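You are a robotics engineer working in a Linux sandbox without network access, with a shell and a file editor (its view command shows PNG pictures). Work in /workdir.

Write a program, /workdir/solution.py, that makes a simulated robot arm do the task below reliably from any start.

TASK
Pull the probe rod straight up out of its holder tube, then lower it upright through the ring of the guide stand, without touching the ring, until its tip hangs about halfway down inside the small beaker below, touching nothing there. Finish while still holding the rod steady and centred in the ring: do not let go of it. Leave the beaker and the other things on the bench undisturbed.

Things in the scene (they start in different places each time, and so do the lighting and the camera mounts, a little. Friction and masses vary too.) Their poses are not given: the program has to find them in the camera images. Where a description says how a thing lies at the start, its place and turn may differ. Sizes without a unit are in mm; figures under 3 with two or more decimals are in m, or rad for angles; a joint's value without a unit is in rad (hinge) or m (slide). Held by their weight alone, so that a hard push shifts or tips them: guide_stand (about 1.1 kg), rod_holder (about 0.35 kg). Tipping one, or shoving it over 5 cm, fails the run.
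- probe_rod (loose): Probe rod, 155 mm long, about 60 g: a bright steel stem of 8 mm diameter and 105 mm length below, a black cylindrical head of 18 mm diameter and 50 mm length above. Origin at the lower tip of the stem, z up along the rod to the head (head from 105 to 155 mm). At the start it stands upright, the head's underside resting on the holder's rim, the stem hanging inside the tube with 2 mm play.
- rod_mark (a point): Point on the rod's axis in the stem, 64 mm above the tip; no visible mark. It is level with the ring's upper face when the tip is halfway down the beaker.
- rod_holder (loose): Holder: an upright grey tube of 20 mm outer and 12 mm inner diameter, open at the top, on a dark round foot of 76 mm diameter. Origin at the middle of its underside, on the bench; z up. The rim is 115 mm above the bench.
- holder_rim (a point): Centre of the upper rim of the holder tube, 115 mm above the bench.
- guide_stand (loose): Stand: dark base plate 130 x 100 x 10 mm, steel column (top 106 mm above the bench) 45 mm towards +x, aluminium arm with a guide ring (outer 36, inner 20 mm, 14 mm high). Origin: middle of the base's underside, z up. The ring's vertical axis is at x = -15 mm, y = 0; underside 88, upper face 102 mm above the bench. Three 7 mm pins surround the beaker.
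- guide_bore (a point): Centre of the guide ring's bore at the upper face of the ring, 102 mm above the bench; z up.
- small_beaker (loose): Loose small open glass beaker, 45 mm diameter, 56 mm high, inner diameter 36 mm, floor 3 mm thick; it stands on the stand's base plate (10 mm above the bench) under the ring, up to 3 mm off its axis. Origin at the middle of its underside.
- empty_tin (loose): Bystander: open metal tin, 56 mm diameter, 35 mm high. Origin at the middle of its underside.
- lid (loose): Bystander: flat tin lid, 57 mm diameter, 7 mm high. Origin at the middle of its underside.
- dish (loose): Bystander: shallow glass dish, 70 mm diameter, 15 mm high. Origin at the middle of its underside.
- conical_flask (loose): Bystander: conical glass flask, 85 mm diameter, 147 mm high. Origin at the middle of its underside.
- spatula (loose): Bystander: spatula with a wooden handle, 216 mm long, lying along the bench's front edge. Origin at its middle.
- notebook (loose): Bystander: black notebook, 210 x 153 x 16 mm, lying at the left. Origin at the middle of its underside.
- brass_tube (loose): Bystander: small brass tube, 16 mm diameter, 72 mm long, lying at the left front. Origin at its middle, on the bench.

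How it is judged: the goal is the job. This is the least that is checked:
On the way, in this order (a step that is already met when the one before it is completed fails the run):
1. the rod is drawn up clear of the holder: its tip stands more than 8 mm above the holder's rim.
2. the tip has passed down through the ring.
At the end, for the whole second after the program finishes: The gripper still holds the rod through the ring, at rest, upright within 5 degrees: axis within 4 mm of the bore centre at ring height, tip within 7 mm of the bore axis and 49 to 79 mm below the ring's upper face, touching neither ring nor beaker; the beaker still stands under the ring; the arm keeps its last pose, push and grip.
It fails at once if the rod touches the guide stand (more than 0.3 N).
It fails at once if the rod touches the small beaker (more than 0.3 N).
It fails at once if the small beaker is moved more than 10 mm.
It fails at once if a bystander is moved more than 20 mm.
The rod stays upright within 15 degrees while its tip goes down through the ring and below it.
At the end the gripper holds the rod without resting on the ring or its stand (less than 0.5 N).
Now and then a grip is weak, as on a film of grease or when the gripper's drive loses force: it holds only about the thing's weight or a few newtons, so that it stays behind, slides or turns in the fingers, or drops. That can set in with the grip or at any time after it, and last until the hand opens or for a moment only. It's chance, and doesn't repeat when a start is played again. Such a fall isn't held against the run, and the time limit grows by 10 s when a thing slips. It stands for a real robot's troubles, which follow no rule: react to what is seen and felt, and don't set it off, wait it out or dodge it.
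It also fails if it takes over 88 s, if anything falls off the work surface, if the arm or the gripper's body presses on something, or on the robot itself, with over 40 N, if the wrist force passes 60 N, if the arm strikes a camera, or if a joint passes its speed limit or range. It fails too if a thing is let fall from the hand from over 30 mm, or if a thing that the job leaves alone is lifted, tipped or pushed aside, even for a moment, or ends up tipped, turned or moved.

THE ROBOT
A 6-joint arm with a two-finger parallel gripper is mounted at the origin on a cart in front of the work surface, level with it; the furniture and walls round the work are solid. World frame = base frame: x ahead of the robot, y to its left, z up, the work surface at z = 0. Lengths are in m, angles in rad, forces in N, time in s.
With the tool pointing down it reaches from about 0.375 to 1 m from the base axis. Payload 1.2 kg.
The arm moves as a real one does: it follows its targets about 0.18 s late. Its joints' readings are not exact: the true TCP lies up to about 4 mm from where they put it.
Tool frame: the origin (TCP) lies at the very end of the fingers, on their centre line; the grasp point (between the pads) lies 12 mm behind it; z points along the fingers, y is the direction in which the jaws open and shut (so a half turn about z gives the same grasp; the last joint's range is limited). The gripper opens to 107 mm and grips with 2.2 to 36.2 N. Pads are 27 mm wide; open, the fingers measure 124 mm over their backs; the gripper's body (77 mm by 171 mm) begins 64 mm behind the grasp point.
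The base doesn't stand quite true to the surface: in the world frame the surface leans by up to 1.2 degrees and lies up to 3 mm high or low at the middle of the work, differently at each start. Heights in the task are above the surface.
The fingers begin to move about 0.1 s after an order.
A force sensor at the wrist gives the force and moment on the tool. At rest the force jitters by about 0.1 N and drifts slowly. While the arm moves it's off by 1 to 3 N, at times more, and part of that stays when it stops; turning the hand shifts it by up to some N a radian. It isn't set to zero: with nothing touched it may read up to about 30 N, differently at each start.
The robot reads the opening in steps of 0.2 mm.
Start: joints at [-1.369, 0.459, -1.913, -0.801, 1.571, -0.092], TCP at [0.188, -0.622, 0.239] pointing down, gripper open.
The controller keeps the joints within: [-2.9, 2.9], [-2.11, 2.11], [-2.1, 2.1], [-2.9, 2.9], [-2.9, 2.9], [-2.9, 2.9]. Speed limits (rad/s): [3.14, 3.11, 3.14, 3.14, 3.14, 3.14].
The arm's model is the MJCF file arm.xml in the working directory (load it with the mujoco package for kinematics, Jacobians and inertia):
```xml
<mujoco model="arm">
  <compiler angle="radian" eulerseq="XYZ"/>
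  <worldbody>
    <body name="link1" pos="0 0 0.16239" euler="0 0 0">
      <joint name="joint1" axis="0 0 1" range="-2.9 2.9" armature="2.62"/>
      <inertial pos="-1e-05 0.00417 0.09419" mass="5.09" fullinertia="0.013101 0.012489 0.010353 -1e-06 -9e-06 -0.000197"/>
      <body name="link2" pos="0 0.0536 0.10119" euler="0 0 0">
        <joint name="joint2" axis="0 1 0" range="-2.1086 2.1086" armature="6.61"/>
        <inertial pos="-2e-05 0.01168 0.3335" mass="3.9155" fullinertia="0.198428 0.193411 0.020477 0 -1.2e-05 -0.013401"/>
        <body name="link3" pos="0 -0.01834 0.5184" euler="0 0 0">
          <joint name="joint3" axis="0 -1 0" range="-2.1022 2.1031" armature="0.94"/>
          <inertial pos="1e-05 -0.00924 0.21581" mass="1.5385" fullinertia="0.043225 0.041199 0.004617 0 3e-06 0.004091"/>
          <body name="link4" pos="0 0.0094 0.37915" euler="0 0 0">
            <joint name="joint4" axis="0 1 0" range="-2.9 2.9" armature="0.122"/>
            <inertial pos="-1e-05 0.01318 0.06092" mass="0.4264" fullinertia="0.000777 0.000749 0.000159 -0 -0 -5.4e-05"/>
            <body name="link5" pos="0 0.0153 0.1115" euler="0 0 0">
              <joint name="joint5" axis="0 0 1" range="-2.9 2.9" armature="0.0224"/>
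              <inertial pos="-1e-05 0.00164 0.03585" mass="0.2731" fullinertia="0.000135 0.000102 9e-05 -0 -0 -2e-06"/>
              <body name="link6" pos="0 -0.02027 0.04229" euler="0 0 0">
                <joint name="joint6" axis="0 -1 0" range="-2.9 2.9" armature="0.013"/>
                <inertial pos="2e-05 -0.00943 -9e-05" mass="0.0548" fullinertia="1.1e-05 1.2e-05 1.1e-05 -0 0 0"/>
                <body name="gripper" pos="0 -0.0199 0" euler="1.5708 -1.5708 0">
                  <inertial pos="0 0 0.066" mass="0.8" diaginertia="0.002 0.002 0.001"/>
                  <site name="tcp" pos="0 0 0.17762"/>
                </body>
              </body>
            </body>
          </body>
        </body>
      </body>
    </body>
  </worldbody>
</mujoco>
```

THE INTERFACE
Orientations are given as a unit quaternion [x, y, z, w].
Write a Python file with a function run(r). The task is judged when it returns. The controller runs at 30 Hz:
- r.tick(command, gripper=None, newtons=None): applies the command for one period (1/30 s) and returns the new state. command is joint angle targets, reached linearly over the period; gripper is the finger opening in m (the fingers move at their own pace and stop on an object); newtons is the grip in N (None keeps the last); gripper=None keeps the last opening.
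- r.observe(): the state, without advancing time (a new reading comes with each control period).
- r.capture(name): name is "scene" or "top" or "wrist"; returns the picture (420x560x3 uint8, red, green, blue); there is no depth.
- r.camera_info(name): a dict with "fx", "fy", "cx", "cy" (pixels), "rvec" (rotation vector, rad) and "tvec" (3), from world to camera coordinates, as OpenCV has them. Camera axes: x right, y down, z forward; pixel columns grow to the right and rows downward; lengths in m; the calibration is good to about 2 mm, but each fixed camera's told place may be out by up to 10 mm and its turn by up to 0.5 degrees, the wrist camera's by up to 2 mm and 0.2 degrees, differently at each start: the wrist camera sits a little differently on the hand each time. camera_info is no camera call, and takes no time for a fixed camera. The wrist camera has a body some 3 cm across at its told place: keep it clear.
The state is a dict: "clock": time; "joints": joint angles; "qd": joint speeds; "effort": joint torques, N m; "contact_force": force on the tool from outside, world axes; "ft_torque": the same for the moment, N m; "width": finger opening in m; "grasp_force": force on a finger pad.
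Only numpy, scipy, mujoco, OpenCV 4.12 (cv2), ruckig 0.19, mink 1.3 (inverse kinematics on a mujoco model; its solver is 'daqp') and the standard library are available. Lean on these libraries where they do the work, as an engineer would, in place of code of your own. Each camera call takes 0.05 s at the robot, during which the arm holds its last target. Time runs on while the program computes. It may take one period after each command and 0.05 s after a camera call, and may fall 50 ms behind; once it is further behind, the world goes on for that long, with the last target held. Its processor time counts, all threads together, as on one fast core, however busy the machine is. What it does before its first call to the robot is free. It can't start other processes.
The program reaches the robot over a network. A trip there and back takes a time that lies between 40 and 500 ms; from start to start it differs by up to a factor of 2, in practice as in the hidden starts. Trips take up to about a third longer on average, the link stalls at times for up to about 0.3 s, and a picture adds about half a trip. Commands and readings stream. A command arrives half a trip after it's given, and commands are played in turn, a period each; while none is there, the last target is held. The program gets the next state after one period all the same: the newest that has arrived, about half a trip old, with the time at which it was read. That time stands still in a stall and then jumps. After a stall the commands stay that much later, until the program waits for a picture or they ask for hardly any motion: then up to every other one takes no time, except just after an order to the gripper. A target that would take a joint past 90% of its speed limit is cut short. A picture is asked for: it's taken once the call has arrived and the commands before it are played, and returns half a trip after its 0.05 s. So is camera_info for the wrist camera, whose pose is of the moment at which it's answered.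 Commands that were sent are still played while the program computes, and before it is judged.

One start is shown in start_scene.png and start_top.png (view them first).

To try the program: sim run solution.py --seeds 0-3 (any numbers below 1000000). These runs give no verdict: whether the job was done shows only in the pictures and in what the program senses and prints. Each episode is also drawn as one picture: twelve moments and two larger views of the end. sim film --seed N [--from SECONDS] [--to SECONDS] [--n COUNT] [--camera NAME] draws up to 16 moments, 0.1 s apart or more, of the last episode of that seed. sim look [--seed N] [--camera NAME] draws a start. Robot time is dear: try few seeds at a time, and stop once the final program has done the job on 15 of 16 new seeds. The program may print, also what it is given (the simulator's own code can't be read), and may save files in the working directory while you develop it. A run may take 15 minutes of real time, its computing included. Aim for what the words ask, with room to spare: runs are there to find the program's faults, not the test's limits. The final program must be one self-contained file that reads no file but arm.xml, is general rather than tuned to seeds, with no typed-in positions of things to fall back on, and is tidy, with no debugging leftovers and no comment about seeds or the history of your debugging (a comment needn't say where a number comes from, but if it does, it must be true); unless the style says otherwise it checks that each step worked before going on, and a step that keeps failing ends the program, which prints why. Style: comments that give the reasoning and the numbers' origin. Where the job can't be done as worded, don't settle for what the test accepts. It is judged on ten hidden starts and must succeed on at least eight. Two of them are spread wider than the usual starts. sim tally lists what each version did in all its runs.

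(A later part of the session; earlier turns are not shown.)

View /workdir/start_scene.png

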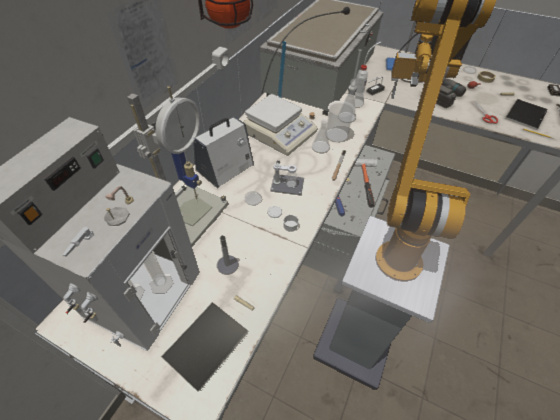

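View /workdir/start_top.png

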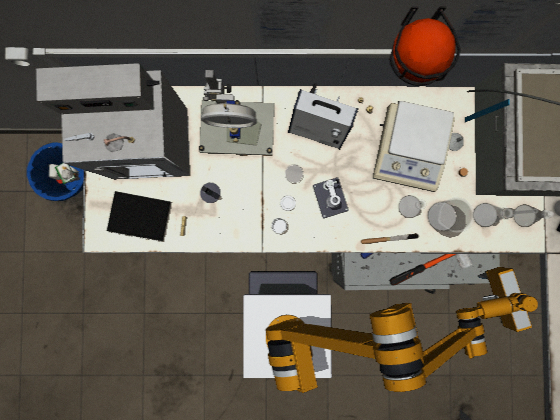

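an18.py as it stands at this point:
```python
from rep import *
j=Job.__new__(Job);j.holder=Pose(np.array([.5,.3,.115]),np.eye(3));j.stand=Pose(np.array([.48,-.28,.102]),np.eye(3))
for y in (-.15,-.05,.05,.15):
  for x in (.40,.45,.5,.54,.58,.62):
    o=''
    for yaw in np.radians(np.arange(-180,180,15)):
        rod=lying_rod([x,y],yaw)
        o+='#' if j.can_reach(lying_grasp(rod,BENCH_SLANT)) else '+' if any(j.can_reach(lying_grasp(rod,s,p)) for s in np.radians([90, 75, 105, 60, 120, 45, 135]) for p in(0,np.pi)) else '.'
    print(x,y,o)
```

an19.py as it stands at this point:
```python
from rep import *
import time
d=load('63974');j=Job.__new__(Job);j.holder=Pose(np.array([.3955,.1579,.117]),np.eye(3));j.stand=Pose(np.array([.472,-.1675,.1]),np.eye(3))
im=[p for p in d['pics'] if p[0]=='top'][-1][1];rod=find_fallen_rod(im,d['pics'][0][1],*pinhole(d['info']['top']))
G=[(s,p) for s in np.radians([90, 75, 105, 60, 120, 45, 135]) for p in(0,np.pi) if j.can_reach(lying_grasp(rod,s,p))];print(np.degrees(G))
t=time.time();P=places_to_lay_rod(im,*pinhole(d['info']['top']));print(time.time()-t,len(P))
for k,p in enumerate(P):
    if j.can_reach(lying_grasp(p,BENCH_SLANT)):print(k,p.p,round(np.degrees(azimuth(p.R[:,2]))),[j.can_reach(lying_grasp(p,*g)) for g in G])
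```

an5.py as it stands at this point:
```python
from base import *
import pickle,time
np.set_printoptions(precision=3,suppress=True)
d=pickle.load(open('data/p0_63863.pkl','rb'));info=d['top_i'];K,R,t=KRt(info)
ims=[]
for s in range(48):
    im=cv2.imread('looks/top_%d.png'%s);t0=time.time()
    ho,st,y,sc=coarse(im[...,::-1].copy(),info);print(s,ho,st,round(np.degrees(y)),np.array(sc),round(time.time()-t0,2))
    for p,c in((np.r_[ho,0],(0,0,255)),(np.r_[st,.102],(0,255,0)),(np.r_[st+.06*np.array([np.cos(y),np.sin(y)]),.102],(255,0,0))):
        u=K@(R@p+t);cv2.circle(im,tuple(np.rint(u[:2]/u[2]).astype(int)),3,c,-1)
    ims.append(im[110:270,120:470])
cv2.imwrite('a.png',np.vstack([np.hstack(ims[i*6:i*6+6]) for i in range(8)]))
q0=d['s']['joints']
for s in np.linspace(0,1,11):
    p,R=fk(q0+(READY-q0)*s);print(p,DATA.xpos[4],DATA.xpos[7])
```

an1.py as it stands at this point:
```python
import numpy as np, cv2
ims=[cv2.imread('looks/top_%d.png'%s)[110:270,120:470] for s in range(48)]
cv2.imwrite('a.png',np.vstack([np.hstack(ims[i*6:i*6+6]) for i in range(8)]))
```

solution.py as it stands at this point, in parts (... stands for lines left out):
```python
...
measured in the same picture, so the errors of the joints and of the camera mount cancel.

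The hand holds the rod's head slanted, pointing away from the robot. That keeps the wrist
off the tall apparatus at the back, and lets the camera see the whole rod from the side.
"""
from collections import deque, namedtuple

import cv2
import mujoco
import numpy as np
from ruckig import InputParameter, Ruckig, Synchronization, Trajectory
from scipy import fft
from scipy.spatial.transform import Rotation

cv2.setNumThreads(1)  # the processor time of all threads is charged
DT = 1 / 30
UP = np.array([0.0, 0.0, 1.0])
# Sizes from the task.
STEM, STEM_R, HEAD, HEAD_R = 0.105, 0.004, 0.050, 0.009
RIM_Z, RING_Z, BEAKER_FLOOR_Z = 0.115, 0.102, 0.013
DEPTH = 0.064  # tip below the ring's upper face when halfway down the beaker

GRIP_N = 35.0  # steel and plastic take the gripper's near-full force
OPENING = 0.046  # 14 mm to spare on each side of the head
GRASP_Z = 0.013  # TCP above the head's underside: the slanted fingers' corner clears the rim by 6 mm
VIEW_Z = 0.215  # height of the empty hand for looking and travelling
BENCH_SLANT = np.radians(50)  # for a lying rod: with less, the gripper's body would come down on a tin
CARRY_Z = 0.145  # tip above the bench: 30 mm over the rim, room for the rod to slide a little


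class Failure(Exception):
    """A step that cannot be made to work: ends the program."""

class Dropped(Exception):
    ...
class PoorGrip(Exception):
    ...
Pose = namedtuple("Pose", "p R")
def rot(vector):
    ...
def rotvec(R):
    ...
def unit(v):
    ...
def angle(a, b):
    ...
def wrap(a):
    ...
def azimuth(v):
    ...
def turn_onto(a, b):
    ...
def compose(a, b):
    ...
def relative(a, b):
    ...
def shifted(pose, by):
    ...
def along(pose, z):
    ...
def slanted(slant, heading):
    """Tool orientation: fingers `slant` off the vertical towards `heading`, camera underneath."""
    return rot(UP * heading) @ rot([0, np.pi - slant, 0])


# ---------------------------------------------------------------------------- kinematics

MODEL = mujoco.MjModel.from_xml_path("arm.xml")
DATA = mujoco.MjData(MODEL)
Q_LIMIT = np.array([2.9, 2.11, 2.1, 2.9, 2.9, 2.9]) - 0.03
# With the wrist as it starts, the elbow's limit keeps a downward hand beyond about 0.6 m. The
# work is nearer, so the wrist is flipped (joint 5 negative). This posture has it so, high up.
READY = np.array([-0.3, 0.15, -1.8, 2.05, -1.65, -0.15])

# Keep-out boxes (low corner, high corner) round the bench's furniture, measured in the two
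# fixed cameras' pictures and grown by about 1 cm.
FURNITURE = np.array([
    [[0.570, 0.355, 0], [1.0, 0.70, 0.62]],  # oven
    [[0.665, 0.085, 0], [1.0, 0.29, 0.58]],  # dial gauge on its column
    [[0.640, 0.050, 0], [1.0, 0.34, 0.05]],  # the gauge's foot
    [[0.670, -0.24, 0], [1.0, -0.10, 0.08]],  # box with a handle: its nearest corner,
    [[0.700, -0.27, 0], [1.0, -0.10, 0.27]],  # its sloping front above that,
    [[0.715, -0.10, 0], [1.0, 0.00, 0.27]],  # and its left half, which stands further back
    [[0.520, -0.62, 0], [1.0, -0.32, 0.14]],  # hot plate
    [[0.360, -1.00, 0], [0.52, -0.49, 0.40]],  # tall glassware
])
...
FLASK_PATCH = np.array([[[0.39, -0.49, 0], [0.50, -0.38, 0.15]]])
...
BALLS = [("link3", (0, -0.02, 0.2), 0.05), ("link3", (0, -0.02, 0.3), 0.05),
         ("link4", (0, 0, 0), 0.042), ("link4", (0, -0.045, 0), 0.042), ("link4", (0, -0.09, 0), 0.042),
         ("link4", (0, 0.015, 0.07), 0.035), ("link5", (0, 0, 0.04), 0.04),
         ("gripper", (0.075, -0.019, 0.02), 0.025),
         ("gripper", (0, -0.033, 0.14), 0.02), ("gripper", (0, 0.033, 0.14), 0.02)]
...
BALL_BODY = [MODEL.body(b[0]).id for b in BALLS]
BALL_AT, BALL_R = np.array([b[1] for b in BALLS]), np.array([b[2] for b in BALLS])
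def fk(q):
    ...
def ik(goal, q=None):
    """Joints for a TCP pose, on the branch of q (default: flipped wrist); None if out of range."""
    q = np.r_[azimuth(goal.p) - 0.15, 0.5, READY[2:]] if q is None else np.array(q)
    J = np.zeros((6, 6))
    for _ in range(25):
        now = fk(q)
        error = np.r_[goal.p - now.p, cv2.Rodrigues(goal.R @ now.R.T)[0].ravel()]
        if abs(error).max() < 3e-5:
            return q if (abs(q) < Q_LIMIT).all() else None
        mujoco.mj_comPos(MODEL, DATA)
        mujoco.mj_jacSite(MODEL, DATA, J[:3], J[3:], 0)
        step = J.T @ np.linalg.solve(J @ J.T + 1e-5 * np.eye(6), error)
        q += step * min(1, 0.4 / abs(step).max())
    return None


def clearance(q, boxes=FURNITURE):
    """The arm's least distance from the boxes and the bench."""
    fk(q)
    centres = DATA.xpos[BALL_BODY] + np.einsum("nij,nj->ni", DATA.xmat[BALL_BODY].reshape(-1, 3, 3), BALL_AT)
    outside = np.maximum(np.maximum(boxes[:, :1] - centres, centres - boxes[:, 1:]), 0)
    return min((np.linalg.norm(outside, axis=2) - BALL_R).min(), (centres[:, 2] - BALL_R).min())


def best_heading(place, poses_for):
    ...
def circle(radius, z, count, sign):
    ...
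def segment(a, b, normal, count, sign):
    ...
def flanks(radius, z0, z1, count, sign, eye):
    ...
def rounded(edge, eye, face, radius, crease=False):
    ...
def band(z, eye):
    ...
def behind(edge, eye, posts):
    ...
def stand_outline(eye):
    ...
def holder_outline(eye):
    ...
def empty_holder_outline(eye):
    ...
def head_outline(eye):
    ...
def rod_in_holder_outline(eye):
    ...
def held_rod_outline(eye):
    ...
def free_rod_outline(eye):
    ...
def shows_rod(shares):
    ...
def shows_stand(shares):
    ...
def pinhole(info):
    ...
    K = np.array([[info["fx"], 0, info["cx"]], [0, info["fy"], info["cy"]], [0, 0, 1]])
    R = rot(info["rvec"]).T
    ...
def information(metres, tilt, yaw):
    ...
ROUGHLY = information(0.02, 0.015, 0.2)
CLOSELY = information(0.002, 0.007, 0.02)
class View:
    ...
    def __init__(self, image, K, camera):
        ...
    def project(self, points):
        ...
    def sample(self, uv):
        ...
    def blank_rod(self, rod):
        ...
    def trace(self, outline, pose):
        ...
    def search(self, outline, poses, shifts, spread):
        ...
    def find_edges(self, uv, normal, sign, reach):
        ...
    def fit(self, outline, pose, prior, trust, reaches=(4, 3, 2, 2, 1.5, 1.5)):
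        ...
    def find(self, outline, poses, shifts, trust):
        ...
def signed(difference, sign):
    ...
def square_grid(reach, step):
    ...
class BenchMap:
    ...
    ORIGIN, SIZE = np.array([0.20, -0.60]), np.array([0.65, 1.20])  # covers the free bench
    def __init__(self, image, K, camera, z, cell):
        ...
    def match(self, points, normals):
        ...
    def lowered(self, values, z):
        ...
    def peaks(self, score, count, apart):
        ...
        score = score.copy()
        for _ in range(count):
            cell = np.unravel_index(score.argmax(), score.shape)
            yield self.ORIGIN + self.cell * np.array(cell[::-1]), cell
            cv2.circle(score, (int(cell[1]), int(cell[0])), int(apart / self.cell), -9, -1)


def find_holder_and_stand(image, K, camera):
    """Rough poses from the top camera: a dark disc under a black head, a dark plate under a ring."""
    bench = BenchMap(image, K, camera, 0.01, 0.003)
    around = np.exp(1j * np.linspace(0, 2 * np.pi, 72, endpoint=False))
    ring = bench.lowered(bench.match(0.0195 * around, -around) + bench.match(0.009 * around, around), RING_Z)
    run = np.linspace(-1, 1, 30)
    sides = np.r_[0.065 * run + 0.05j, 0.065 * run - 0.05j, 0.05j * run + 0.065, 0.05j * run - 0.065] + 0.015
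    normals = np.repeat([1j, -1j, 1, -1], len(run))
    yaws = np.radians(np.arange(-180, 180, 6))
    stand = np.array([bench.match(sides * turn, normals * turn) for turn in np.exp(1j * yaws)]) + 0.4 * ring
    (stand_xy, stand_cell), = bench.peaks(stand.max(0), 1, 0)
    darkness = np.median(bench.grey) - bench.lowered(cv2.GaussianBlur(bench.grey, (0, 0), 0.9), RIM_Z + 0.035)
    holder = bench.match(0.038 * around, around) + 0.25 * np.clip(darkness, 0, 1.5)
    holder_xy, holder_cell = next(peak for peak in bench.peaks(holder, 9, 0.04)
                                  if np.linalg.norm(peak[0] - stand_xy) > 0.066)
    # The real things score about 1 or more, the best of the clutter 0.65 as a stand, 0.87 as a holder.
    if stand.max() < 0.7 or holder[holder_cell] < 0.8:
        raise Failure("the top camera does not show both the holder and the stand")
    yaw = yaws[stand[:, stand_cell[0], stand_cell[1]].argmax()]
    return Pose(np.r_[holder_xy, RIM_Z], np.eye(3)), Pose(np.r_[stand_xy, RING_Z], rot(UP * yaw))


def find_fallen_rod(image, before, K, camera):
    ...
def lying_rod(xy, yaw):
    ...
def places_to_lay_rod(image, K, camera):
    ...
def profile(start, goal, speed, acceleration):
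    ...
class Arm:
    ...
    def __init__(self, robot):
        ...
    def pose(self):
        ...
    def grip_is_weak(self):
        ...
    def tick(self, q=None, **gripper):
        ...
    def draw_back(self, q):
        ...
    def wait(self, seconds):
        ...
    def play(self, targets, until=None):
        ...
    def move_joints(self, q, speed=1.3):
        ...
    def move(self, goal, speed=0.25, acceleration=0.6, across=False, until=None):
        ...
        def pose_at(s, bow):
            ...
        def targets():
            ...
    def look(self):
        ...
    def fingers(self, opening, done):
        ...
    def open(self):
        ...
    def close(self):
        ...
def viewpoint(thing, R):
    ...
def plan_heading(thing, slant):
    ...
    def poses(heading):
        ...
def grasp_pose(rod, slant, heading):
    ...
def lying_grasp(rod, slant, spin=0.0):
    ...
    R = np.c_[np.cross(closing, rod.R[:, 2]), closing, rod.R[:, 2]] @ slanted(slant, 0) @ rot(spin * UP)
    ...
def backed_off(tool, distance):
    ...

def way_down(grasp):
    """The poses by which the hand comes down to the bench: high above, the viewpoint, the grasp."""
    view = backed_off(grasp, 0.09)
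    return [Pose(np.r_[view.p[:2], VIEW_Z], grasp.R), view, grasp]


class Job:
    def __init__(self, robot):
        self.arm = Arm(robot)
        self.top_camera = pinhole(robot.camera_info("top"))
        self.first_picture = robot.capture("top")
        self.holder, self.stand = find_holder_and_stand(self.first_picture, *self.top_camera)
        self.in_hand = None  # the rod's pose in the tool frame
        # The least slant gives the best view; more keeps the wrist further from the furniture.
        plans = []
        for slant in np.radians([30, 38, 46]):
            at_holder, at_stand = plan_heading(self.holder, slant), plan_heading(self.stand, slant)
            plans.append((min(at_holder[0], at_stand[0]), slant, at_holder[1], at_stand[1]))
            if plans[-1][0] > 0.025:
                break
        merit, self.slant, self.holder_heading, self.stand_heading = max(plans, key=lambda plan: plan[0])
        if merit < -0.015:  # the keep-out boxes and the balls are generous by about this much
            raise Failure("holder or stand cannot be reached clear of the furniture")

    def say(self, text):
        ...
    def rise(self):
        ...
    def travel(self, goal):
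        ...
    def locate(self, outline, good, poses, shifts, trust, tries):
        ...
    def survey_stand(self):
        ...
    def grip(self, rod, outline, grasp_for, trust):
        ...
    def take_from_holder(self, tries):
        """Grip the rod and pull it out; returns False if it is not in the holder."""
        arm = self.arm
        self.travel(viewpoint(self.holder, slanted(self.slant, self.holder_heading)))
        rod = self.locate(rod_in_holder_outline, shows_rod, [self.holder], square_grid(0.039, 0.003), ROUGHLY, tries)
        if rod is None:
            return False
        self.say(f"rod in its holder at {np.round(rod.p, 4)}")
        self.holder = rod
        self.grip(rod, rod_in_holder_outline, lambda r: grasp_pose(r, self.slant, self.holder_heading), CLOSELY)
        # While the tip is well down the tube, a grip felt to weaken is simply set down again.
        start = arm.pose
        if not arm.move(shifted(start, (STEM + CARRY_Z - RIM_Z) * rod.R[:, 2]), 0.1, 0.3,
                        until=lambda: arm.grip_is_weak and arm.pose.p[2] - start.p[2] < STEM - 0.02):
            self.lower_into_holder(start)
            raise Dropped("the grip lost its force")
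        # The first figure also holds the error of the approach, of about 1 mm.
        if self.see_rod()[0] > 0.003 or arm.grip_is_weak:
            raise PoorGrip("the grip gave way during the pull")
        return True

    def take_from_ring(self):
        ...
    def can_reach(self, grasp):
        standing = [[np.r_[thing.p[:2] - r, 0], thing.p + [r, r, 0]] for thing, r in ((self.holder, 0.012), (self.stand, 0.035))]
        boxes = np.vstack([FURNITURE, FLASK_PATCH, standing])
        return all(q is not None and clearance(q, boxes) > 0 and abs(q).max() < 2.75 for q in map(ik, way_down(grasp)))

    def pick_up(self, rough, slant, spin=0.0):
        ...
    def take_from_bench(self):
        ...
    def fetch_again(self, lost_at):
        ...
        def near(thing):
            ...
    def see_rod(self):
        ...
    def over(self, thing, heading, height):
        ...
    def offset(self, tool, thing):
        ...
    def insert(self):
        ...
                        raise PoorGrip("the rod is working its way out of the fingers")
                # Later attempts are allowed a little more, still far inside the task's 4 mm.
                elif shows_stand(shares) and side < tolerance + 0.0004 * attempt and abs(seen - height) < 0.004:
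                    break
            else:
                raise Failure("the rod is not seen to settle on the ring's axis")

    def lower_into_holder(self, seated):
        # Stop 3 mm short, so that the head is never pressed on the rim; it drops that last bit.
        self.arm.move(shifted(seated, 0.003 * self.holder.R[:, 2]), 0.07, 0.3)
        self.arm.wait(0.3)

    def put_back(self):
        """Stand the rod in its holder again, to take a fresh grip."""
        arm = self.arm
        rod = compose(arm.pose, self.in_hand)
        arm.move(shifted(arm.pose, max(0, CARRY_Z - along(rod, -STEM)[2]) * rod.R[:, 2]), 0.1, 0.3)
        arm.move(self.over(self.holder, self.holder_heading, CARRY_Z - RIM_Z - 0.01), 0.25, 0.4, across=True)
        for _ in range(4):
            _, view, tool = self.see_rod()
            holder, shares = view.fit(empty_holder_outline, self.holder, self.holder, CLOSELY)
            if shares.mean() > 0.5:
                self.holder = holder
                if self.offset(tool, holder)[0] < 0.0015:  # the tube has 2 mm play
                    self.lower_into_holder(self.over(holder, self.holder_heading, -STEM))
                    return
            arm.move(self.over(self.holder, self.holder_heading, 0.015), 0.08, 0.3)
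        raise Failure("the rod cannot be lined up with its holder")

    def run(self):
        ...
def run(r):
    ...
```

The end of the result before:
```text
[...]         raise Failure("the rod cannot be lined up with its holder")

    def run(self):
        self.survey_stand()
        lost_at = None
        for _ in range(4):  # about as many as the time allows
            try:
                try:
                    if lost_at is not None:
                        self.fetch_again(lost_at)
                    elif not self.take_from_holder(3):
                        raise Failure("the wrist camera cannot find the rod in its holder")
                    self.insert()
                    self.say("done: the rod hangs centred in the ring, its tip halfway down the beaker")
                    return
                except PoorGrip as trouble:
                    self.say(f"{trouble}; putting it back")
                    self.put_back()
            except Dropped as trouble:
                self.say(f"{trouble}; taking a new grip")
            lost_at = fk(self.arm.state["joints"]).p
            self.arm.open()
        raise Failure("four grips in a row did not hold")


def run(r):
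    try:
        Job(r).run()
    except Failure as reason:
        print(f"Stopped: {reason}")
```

```bash
cd /workdir; cp solution.py sol_b.py; python - <<'E'
s=open('solution.py').read()
def rep(a,b,n=1):
    global s
    assert s.count(a)>=1,a
    s=s.replace(a,b)
def between(a,b,new):
    global s
    i=s.index(a);j=s.index(b,i) if b else len(s);s=s[:i]+new+s[j:]
rep("import cv2\nimport mujoco","import cv2\nimport mink\nimport mujoco")
rep("DATA = mujoco.MjData(MODEL)\n","""DATA = mujoco.MjData(MODEL)
IK_STATE = mink.Configuration(MODEL)
IK_TASK = mink.FrameTask("tcp", "site", position_cost=1.0, orientation_cost=0.3, lm_damping=0.1)
IK_LIMITS = [mink.ConfigurationLimit(MODEL)]
""")
between("    q = np.r_[azimuth(goal.p) - 0.15, 0.5","def clearance",'''    IK_STATE.update(np.r_[azimuth(goal.p) - 0.15, 0.5, READY[2:]] if q is None else q)
    IK_TASK.set_target(mink.SE3.from_rotation_and_translation(mink.SO3.from_matrix(goal.R), goal.p))
    for _ in range(12):
        if abs(IK_TASK.compute_error(IK_STATE)).max() < 3e-5:
            return IK_STATE.q if (abs(IK_STATE.q) < Q_LIMIT).all() else None
        step = mink.solve_ik(IK_STATE, [IK_TASK], 1.0, "daqp", damping=1e-6, limits=IK_LIMITS)
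        IK_STATE.integrate_inplace(step, 1.0)
    return None


''')
rep('''            self.lower_into_holder(start)
''','''            self.see_rod()  # it may have slid
            self.lower_into_holder()
''')
rep("self.lower_into_holder(self.over(holder, self.holder_heading, -STEM))","self.lower_into_holder()")
between("    def lower_into_holder(","    def put_back(",'''    def lower_into_holder(self):
        # Stop 3 mm short, so that the head is never pressed on the rim; it drops that last bit.
        goal = self.over(self.holder, self.holder_heading, 0.003 - STEM)
        if goal.p[2] < self.arm.pose.p[2]:
            self.arm.move(goal, 0.07, 0.3)
            self.arm.wait(0.3)

''')
rep("# The first figure also holds the error of the approach, of about 1 mm.","# Up to about 1 mm of the apparent slip is the error of the approach.")
rep("the slanted fingers' corner clears the rim by 6 mm","the slanted fingers' corner stays 3 to 6 mm over the rim")
rep("for a lying rod: with less, the gripper's body would come down on a tin","for a lying rod: keeps the gripper's body 5 cm up, higher than the tin")
rep("""# Keep-out boxes (low corner, high corner) round the bench's furniture, measured in the two
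# fixed cameras' pictures and grown by about 1 cm.""","""# Keep-out boxes (low corner, high corner) round the bench's fixed furniture, read off the two
# fixed cameras' pictures with about 1 cm to spare.""")
rep('''        standing = [[np.r_[thing.p[:2] - r, 0], thing.p + [r, r, 0]] for thing, r in ((self.holder, 0.012), (self.stand, 0.035))]
''','''        """Whether the hand can come down to a grasp on the bench, with joint range left for corrections."""
        standing = [[np.r_[thing.p[:2] - r, 0], thing.p + [r, r, 0]]
                    for thing, r in ((self.holder, 0.012), (self.stand, 0.035))]
''')
rep('''class Job:
''','''class Job:
    """The task's steps, and what is known so far of holder, stand and rod."""

''')
open('solution.py','w').write(s)
E
time python dry.py | cut -c1-200 | tail; python an18.py | head -9; time python an19.py | grep -c True
cat > an20.py <<'E'
import solution as S,sol_b as B,numpy as np,time,pickle,cv2
g=np.random.default_rng(0);P=[S.Pose(np.r_[g.uniform(.36,.62),g.uniform(-.3,.35),g.uniform(.12,.28)],S.slanted(g.uniform(.5,.9),g.uniform(-1.3,1.3))) for _ in range(500)]
t=time.time();a=[S.ik(p) for p in P];t1=time.time();b=[B.ik(p) for p in P];print((t1-t)*2,(time.time()-t1)*2,'ms',sum((x is None)!=(y is None) for x,y in zip(a,b)),max(abs(x-y).max() for x,y in zip(a,b) if x is not None and y is not None))
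src=open('solution.py').read().replace("    # The real things score","    REC.append((stand.max(),stand.max(0)[list(bench.peaks(stand.max(0),2,.06))[1][1]],holder[holder_cell],[holder[c] for p,c in bench.peaks(holder,9,.04) if np.linalg.norm(p-stand_xy)>.066][1]))\n    # x")
N=dict(REC=[]);exec(src,N);d=pickle.load(open('data/p0_63863.pkl','rb'))
for s in range(48):N['find_holder_and_stand'](cv2.imread('looks/top_%d.png'%s)[...,::-1].copy(),*S.pinhole(d['top_i']))
R=np.array(N['REC']);print(R.min(0),R.max(0),(R[:,2]-R[:,3]).min())
E
python an20.py
```

```text
(216, 'ok', array([0.58, 0.28]), array([ 0.46, -0.13]), 9, 143, np.float64(1.6), 24.7, array([38.,  0., 44.]))
400 1.6
0.4 -0.15 ++#+++++++++++++####++++
0.45 -0.15 +++++++++++++++++####+++
0.5 -0.15 +..+++++++++++++++####++
0.54 -0.15 #..+++.++++++.++++.###++
0.58 -0.15 +++++...+++++.+++...##++
0.62 -0.15 ++#+.....+++++++.....#++
0.4 -0.05 +++++++++++++++++###++++
0.45 -0.05 +++##+++++++++++++###+++
0.5 -0.05 ++###++++++++++++++###++
2
0.914546012878418 0.5901288986206055 ms 0 7.676278439672224e-05
[1.0560833  0.50982255 0.9558906  0.66388786] [1.3204054  0.66006786 1.2189275  0.87171036] 0.21456188

real	0m48.238s
user	2m42.320s
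sys	0m0.335s

real	0m2.492s
user	0m2.857s
sys	0m0.393s
```

```bash
cd /workdir; sim run solution.py --seeds 100-107 | tee fin1.txt
```

```text
seed 100: ran (27.57 s, 0.44 s of it while the program computed)
  peaks (forces smoothed over 0.04 s; joint_speed as a share of its limit): {'wrist_N': 1.1, 'joint_speed': 0.51}
  printed:
      7.4 s  ring at [0.4652 0.1895 0.1036]
      9.9 s  rod in its holder at [ 0.5058 -0.1182  0.1184]
     19.9 s  tip +42.3 mm from the ring's face, rod 0.6 mm off its axis
     21.9 s  tip +11.9 mm from the ring's face, rod 0.2 mm off its axis
     24.9 s  tip -63.6 mm from the ring's face, rod 0.9 mm off its axis
     26.1 s  tip -64.1 mm from the ring's face, rod 0.3 mm off its axis
     26.1 s  done: the rod hangs centred in the ring, its tip halfway down the beaker
seed 101: ran (29.67 s, 0.67 s of it while the program computed)
  peaks (forces smoothed over 0.04 s; joint_speed as a share of its limit): {'wrist_N': 1.56, 'joint_speed': 0.51}
  printed:
      7.7 s  ring at [ 0.4846 -0.1246  0.1028]
     10.5 s  rod in its holder at [0.4646 0.2383 0.1139]
     21.4 s  tip +42.0 mm from the ring's face, rod 0.7 mm off its axis
     23.6 s  tip +11.9 mm from the ring's face, rod 0.1 mm off its axis
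     26.8 s  tip -63.6 mm from the ring's face, rod 1.0 mm off its axis
     28.2 s  tip -64.0 mm from the ring's face, rod 0.2 mm off its axis
     28.2 s  done: the rod hangs centred in the ring, its tip halfway down the beaker
seed 102: ran (27.92 s, 0.54 s of it while the program computed)
  peaks (forces smoothed over 0.04 s; joint_speed as a share of its limit): {'wrist_N': 1.12, 'joint_speed': 0.51}
  printed:
      7.3 s  ring at [ 0.4412 -0.2776  0.095 ]
     10.0 s  rod in its holder at [0.4406 0.1722 0.1143]
     20.3 s  tip +42.2 mm from the ring's face, rod 0.8 mm off its axis
     22.3 s  tip +12.0 mm from the ring's face, rod 0.4 mm off its axis
     25.3 s  tip -63.8 mm from the ring's face, rod 0.9 mm off its axis
     26.5 s  tip -64.2 mm from the ring's face, rod 0.2 mm off its axis
     26.5 s  done: the rod hangs centred in the ring, its tip halfway down the beaker
seed 103: ran (28.54 s, 0.61 s of it while the program computed)
  peaks (forces smoothed over 0.04 s; joint_speed as a share of its limit): {'wrist_N': 1.32, 'joint_speed': 0.51}
  printed:
      7.4 s  ring at [ 0.4657 -0.2387  0.0997]
     10.3 s  rod in its holder at [0.3843 0.2006 0.1153]
     20.9 s  tip +42.2 mm from the ring's face, rod 1.0 mm off its axis
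     22.9 s  tip +11.8 mm from the ring's face, rod 0.2 mm off its axis
     25.9 s  tip -64.1 mm from the ring's face, rod 0.7 mm off its axis
     27.1 s  tip -64.6 mm from the ring's face, rod 0.3 mm off its axis
     27.1 s  done: the rod hangs centred in the ring, its tip halfway down the beaker
seed 104: ran (29.22 s, 0.45 s of it while the program computed)
  peaks (forces smoothed over 0.04 s; joint_speed as a share of its limit): {'wrist_N': 0.88, 'joint_speed': 0.51}
  printed:
      7.5 s  ring at [0.4906 0.3209 0.1056]
     10.6 s  rod in its holder at [ 0.4836 -0.2617  0.1163]
     21.6 s  tip +42.4 mm from the ring's face, rod 1.4 mm off its axis
     23.6 s  tip +11.4 mm from the ring's face, rod 0.2 mm off its axis
     26.6 s  tip -64.0 mm from the ring's face, rod 1.0 mm off its axis
     27.8 s  tip -64.1 mm from the ring's face, rod 0.2 mm off its axis
     27.8 s  done: the rod hangs centred in the ring, its tip halfway down the beaker
seed 105: ran (27.9 s, 0.55 s of it while the program computed)
  peaks (forces smoothed over 0.04 s; joint_speed as a share of its limit): {'wrist_N': 0.88, 'joint_speed': 0.51}
  printed:
      7.5 s  ring at [0.492  0.2543 0.1053]
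     10.2 s  rod in its holder at [ 0.5366 -0.2241  0.1206]
     20.5 s  tip +42.2 mm from the ring's face, rod 0.9 mm off its axis
     22.4 s  tip +11.9 mm from the ring's face, rod 0.3 mm off its axis
     25.3 s  tip -63.3 mm from the ring's face, rod 1.5 mm off its axis
     26.5 s  tip -64.1 mm from the ring's face, rod 0.3 mm off its axis
     26.5 s  done: the rod hangs centred in the ring, its tip halfway down the beaker
seed 106: ran (26.48 s, 0.26 s of it while the program computed)
  peaks (forces smoothed over 0.04 s; joint_speed as a share of its limit): {'wrist_N': 1.07, 'joint_speed': 0.51}
  printed:
      7.0 s  ring at [ 0.4618 -0.1619  0.1003]
      9.3 s  rod in its holder at [0.5048 0.1394 0.1186]
     19.0 s  tip +42.3 mm from the ring's face, rod 0.8 mm off its axis
     20.9 s  tip +11.8 mm from the ring's face, rod 0.3 mm off its axis
     23.9 s  tip -63.6 mm from the ring's face, rod 1.1 mm off its axis
     25.1 s  tip -64.1 mm from the ring's face, rod 0.3 mm off its axis
     25.1 s  done: the rod hangs centred in the ring, its tip halfway down the beaker
seed 107: ran (27.42 s, 0.57 s of it while the program computed)
  peaks (forces smoothed over 0.04 s; joint_speed as a share of its limit): {'wrist_N': 1.32, 'joint_speed': 0.51}
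  printed:
      7.3 s  ring at [0.4361 0.1961 0.1008]
      9.9 s  rod in its holder at [ 0.4399 -0.2169  0.1176]
     20.0 s  tip +42.2 mm from the ring's face, rod 1.4 mm off its axis
     21.9 s  tip +11.9 mm from the ring's face, rod 0.4 mm off its axis
     24.9 s  tip -63.8 mm from the ring's face, rod 1.0 mm off its axis
     26.0 s  tip -64.1 mm from the ring's face, rod 0.3 mm off its axis
     26.0 s  done: the rod hangs centred in the ring, its tip halfway down the beaker
seed 100 drawn, picture: /workdir/pics/film_45_100.png
seed 101 drawn, picture: /workdir/pics/film_45_101.png
seed 102 drawn, picture: /workdir/pics/film_45_102.png
seed 103 drawn, picture: /workdir/pics/film_45_103.png
seed 104 drawn, picture: /workdir/pics/film_45_104.png
seed 105 drawn, picture: /workdir/pics/film_45_105.png
seed 106 drawn, picture: /workdir/pics/film_45_106.png
seed 107 drawn, picture: /workdir/pics/film_45_107.png
8 run
```

```bash
cd /workdir; sim run solution.py --seeds 108-115 | tee fin2.txt | grep -v drawn; cat > an21.py <<'E'
import cv2,glob,numpy as np
F=[glob.glob('pics/film_*_%d.png'%s)[0] for s in range(100,116)];I=[cv2.imread(f) for f in F]
a=[cv2.resize(i[675:1055,230:430],None,fx=1.3,fy=1.3) for i in I];cv2.imwrite('a.png',np.vstack([np.hstack(a[:8]),np.hstack(a[8:])]))
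b=[np.vstack([i[795:975,690:1140]]) for i in I];cv2.imwrite('b.png',np.vstack([np.hstack(b[k:k+4]) for k in range(0,16,4)]))
E
python an21.py
```

View /workdir/a.png

View /workdir/b.png

```text
seed 108: ran (27.97 s, 0.57 s of it while the program computed)
  peaks (forces smoothed over 0.04 s; joint_speed as a share of its limit): {'wrist_N': 1.28, 'joint_speed': 0.51}
  printed:
      7.5 s  ring at [0.4944 0.2601 0.1079]
     10.1 s  rod in its holder at [ 0.4546 -0.1177  0.1176]
     20.2 s  tip +42.9 mm from the ring's face, rod 0.3 mm off its axis
     22.3 s  tip +12.2 mm from the ring's face, rod 0.7 mm off its axis
     25.3 s  tip -64.2 mm from the ring's face, rod 0.8 mm off its axis
     26.6 s  tip -64.3 mm from the ring's face, rod 0.2 mm off its axis
     26.6 s  done: the rod hangs centred in the ring, its tip halfway down the beaker
seed 109: ran (28.97 s, 0.26 s of it while the program computed)
  peaks (forces smoothed over 0.04 s; joint_speed as a share of its limit): {'wrist_N': 1.72, 'joint_speed': 0.51}
  printed:
      7.7 s  ring at [0.5419 0.2197 0.1035]
     10.2 s  rod in its holder at [ 0.512  -0.0911  0.1217]
     20.7 s  tip +42.9 mm from the ring's face, rod 0.4 mm off its axis
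     22.9 s  tip +12.2 mm from the ring's face, rod 0.3 mm off its axis
     26.0 s  tip -63.9 mm from the ring's face, rod 1.0 mm off its axis
     27.5 s  tip -64.2 mm from the ring's face, rod 0.2 mm off its axis
     27.5 s  done: the rod hangs centred in the ring, its tip halfway down the beaker
seed 110: ran (29.46 s, 0.78 s of it while the program computed)
  peaks (forces smoothed over 0.04 s; joint_speed as a share of its limit): {'wrist_N': 1.37, 'joint_speed': 0.51}
  printed:
      8.0 s  ring at [ 0.5096 -0.0785  0.1042]
     10.6 s  rod in its holder at [0.4485 0.2102 0.118 ]
     21.2 s  tip +42.3 mm from the ring's face, rod 0.9 mm off its axis
     23.3 s  tip +12.0 mm from the ring's face, rod 0.4 mm off its axis
     26.5 s  tip -64.0 mm from the ring's face, rod 1.0 mm off its axis
     27.9 s  tip -64.2 mm from the ring's face, rod 0.1 mm off its axis
     27.9 s  done: the rod hangs centred in the ring, its tip halfway down the beaker
seed 111: ran (27.55 s, 0.74 s of it while the program computed)
  peaks (forces smoothed over 0.04 s; joint_speed as a share of its limit): {'wrist_N': 1.24, 'joint_speed': 0.51}
  printed:
      7.5 s  ring at [ 0.4913 -0.169   0.1074]
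     10.0 s  rod in its holder at [0.43   0.1286 0.1198]
     20.0 s  tip +42.4 mm from the ring's face, rod 0.8 mm off its axis
     22.0 s  tip +12.0 mm from the ring's face, rod 0.2 mm off its axis
     24.9 s  tip -63.9 mm from the ring's face, rod 1.1 mm off its axis
     26.1 s  tip -64.2 mm from the ring's face, rod 0.2 mm off its axis
     26.1 s  done: the rod hangs centred in the ring, its tip halfway down the beaker
seed 112: ran (28.15 s, 0.24 s of it while the program computed)
  peaks (forces smoothed over 0.04 s; joint_speed as a share of its limit): {'wrist_N': 1.17, 'joint_speed': 0.51}
  printed:
      7.2 s  ring at [0.4476 0.2386 0.0981]
     10.1 s  rod in its holder at [ 0.5163 -0.2319  0.1166]
     20.5 s  tip +42.5 mm from the ring's face, rod 0.8 mm off its axis
     22.5 s  tip +12.0 mm from the ring's face, rod 0.3 mm off its axis
     25.5 s  tip -64.2 mm from the ring's face, rod 1.0 mm off its axis
     26.7 s  tip -64.2 mm from the ring's face, rod 0.3 mm off its axis
     26.7 s  done: the rod hangs centred in the ring, its tip halfway down the beaker
seed 113: ran (27.07 s, 0.71 s of it while the program computed)
  peaks (forces smoothed over 0.04 s; joint_speed as a share of its limit): {'wrist_N': 1.05, 'joint_speed': 0.51}
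  printed:
      7.2 s  ring at [ 0.4745 -0.1441  0.1031]
      9.8 s  rod in its holder at [0.4687 0.1894 0.1198]
     19.7 s  tip +42.3 mm from the ring's face, rod 0.4 mm off its axis
     21.6 s  tip +12.0 mm from the ring's face, rod 0.3 mm off its axis
     24.6 s  tip -63.9 mm from the ring's face, rod 0.9 mm off its axis
     25.7 s  tip -64.0 mm from the ring's face, rod 0.2 mm off its axis
     25.7 s  done: the rod hangs centred in the ring, its tip halfway down the beaker
seed 114: ran (27.5 s, 0.76 s of it while the program computed)
  peaks (forces smoothed over 0.04 s; joint_speed as a share of its limit): {'wrist_N': 1.45, 'joint_speed': 0.51}
  printed:
      7.5 s  ring at [ 0.4038 -0.1631  0.1028]
     10.1 s  rod in its holder at [0.4935 0.2028 0.1138]
     20.1 s  tip +42.0 mm from the ring's face, rod 1.2 mm off its axis
     22.0 s  tip +12.2 mm from the ring's face, rod 0.4 mm off its axis
     25.0 s  tip -63.6 mm from the ring's face, rod 0.9 mm off its axis
     26.1 s  tip -64.0 mm from the ring's face, rod 0.2 mm off its axis
     26.1 s  done: the rod hangs centred in the ring, its tip halfway down the beaker
seed 115: ran (45.67 s, 1.04 s of it while the program computed)
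  peaks (forces smoothed over 0.04 s; joint_speed as a share of its limit): {'wrist_N': 1.37, 'joint_speed': 0.51}
  printed:
      7.5 s  ring at [ 0.4874 -0.1723  0.1006]
     10.3 s  rod in its holder at [0.548  0.2977 0.113 ]
     15.3 s  the grip lost its force; taking a new grip
     18.9 s  rod in its holder at [0.5484 0.2974 0.1132]
     23.7 s  the grip lost its force; taking a new grip
     27.3 s  rod in its holder at [0.5486 0.2973 0.113 ]
     38.0 s  tip +42.3 mm from the ring's face, rod 1.0 mm off its axis
     40.0 s  tip +11.9 mm from the ring's face, rod 0.2 mm off its axis
     43.0 s  tip -63.9 mm from the ring's face, rod 1.4 mm off its axis
     44.2 s  tip -64.2 mm from the ring's face, rod 0.4 mm off its axis
     44.2 s  done: the rod hangs centred in the ring, its tip halfway down the beaker
8 run
```

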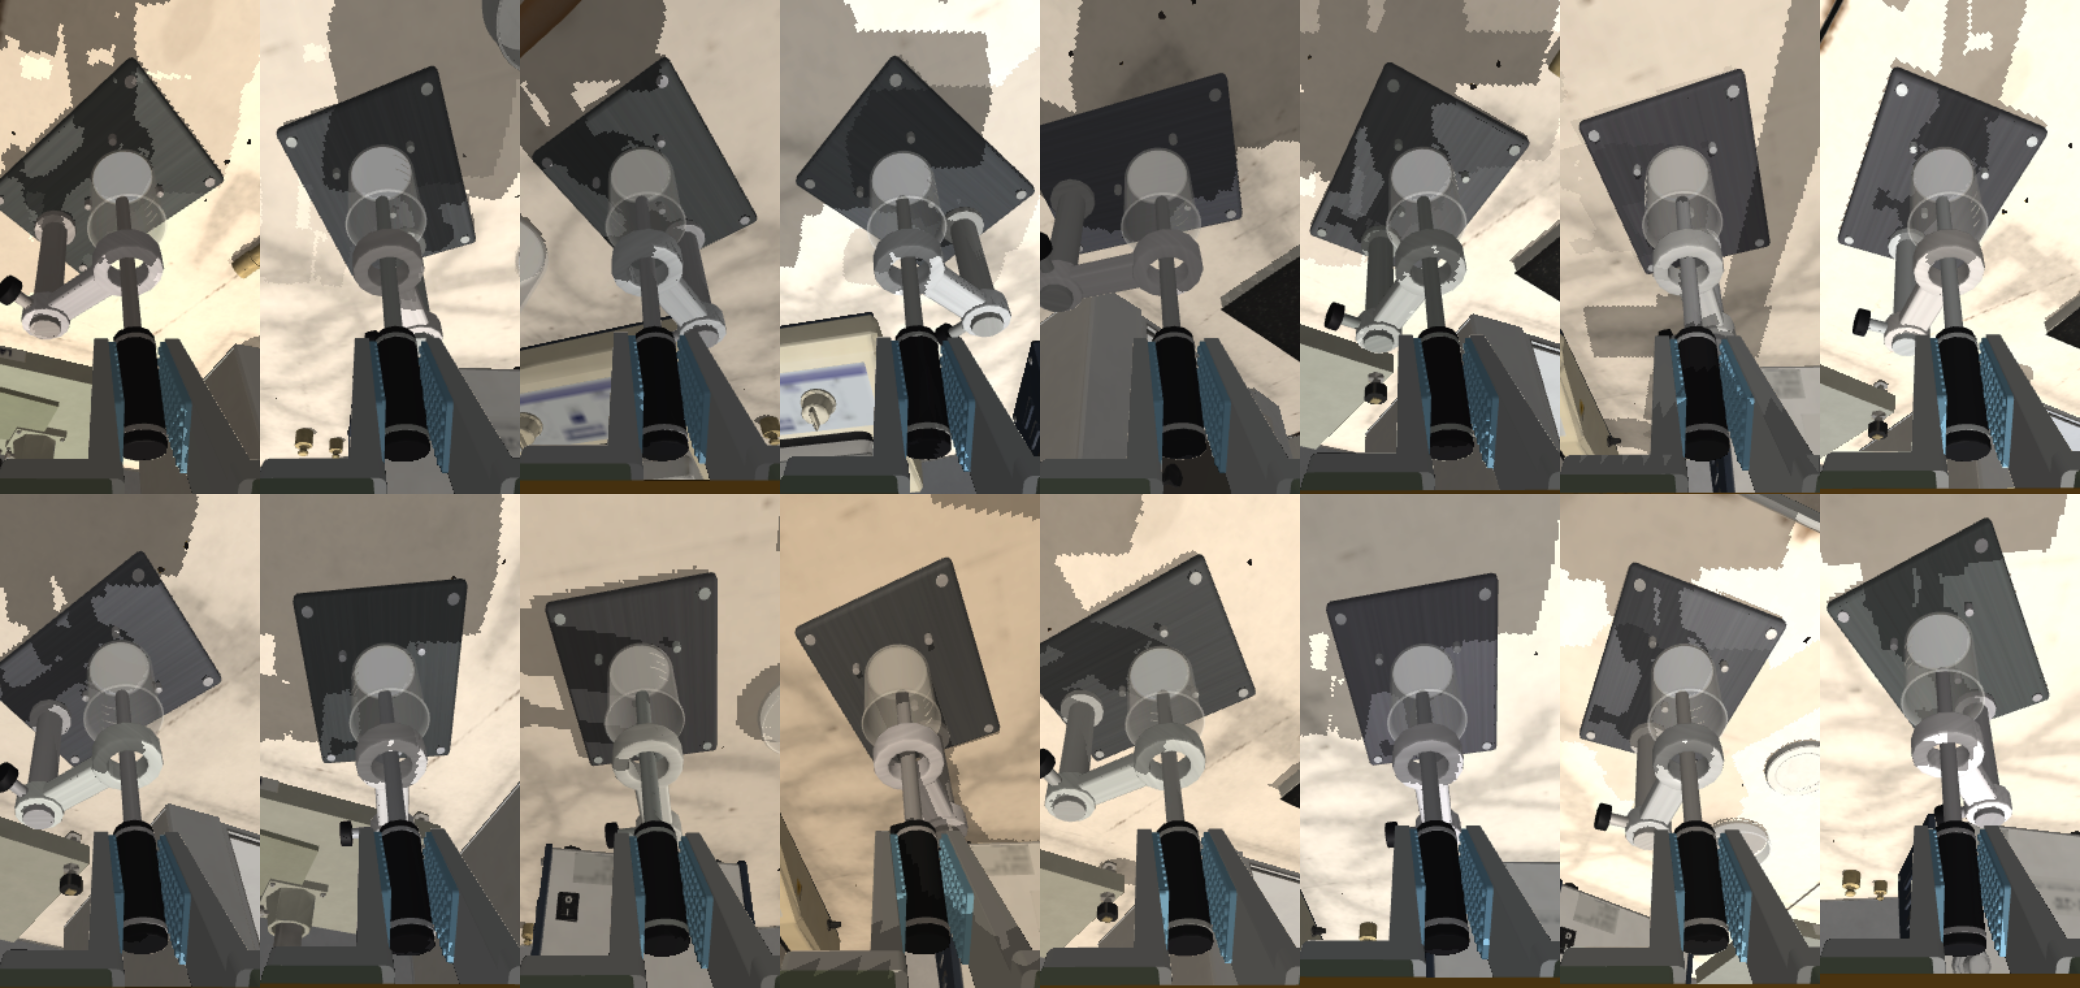

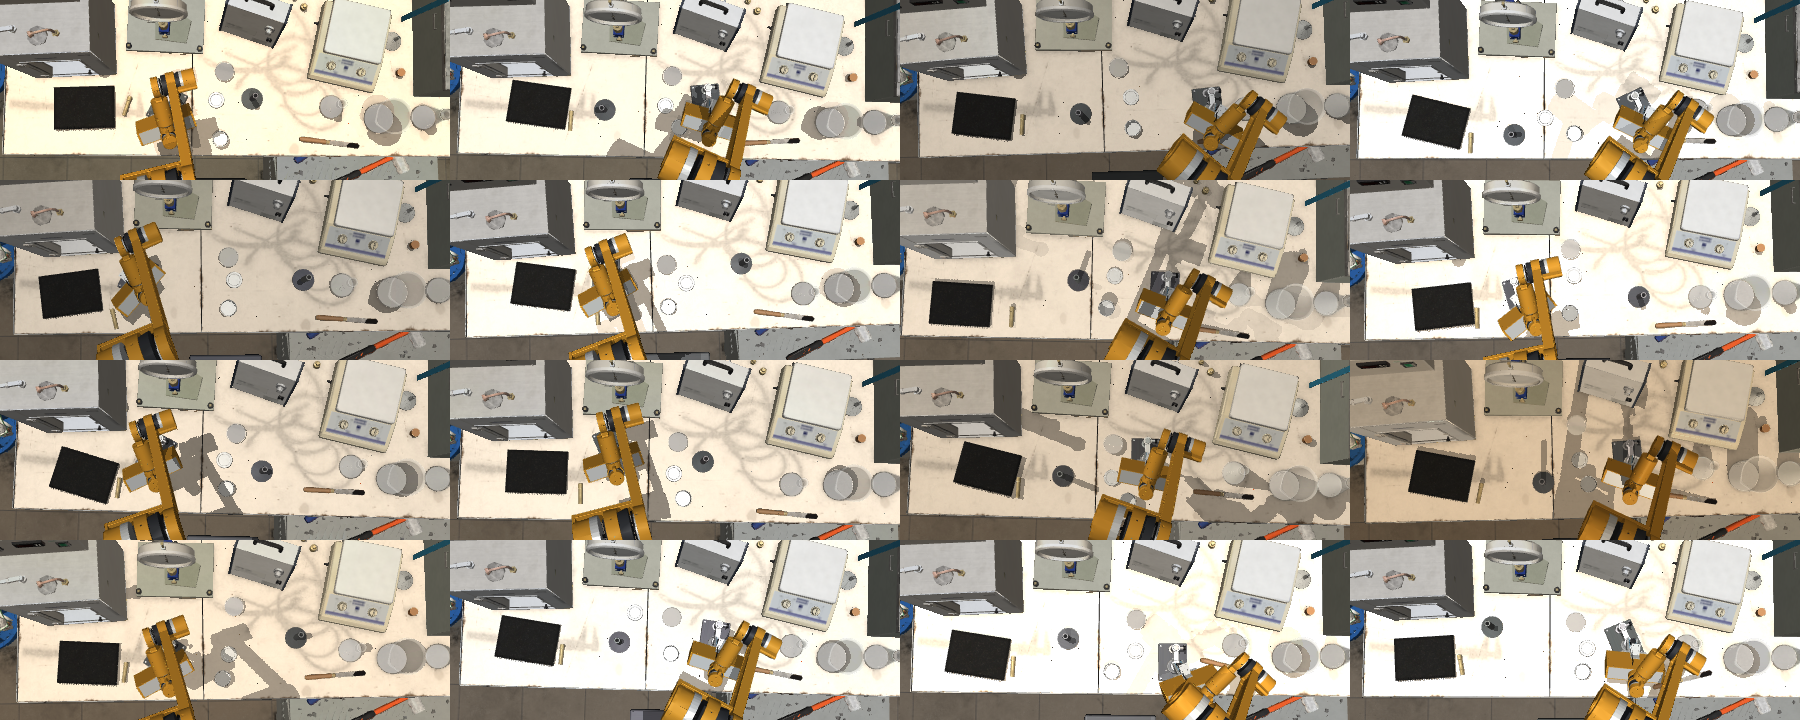

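```bash
cd /workdir; sim tally; grep -n -i 'seed\|open(.*[rw]\|pickle' solution.py; grep -ho "wrist_N': [0-9.]*" fin1.txt fin2.txt | sort -k2 -n | tail -1
```

```text
versions 1-2: 7 runs
version 3, probe2.py: 2 runs, on seeds 2-3; peak wrist force 1 N, highest fall 0 mm, largest shift of a thing to be left alone 0 mm
version 4, dev.py: 12 runs, on seeds 0-3,5-12; peak wrist force 11 N, highest fall 0 mm, largest shift of a thing to be left alone 0 mm
version 5, touch.py: 2 runs, on seeds 3-4; peak wrist force 2 N, highest fall 0 mm, largest shift of a thing to be left alone 1 mm
version 6, f_mid.py: 2 runs, on seeds 13-14; peak wrist force 2 N, highest fall 108 mm, largest shift of a thing to be left alone 1 mm
version 7, f_ring.py: 1 runs, on seeds 15; peak wrist force 45 N, highest fall 44 mm, largest shift of a thing to be left alone 36 mm
version 8, f_slide.py: 1 runs, on seeds 16; peak wrist force 2 N, highest fall 2 mm, largest shift of a thing to be left alone 0 mm
version 9, f_mid.py: 3 runs, on seeds 17-19; peak wrist force 3 N, highest fall 153 mm, largest shift of a thing to be left alone 16 mm
version 10, f_ring.py: 1 runs, on seeds 15; peak wrist force 44 N, highest fall 42 mm, largest shift of a thing to be left alone 35 mm
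version 11, f_slide.py: 1 runs, on seeds 21; peak wrist force 1 N, highest fall 6 mm, largest shift of a thing to be left alone 0 mm
version 12, f_ring.py: 2 runs, on seeds 22-23; peak wrist force 4 N, highest fall 78 mm, largest shift of a thing to be left alone 6 mm
version 13, touch2.py: 3 runs, on seeds 9,24-25; peak wrist force 3 N, highest fall 0 mm, largest shift of a thing to be left alone 0 mm
version 14, solution.py as it stands: 16 runs, on seeds 100-115; peak wrist force 2 N, highest fall 0 mm, largest shift of a thing to be left alone 0 mm
wrist_N': 1.72
```

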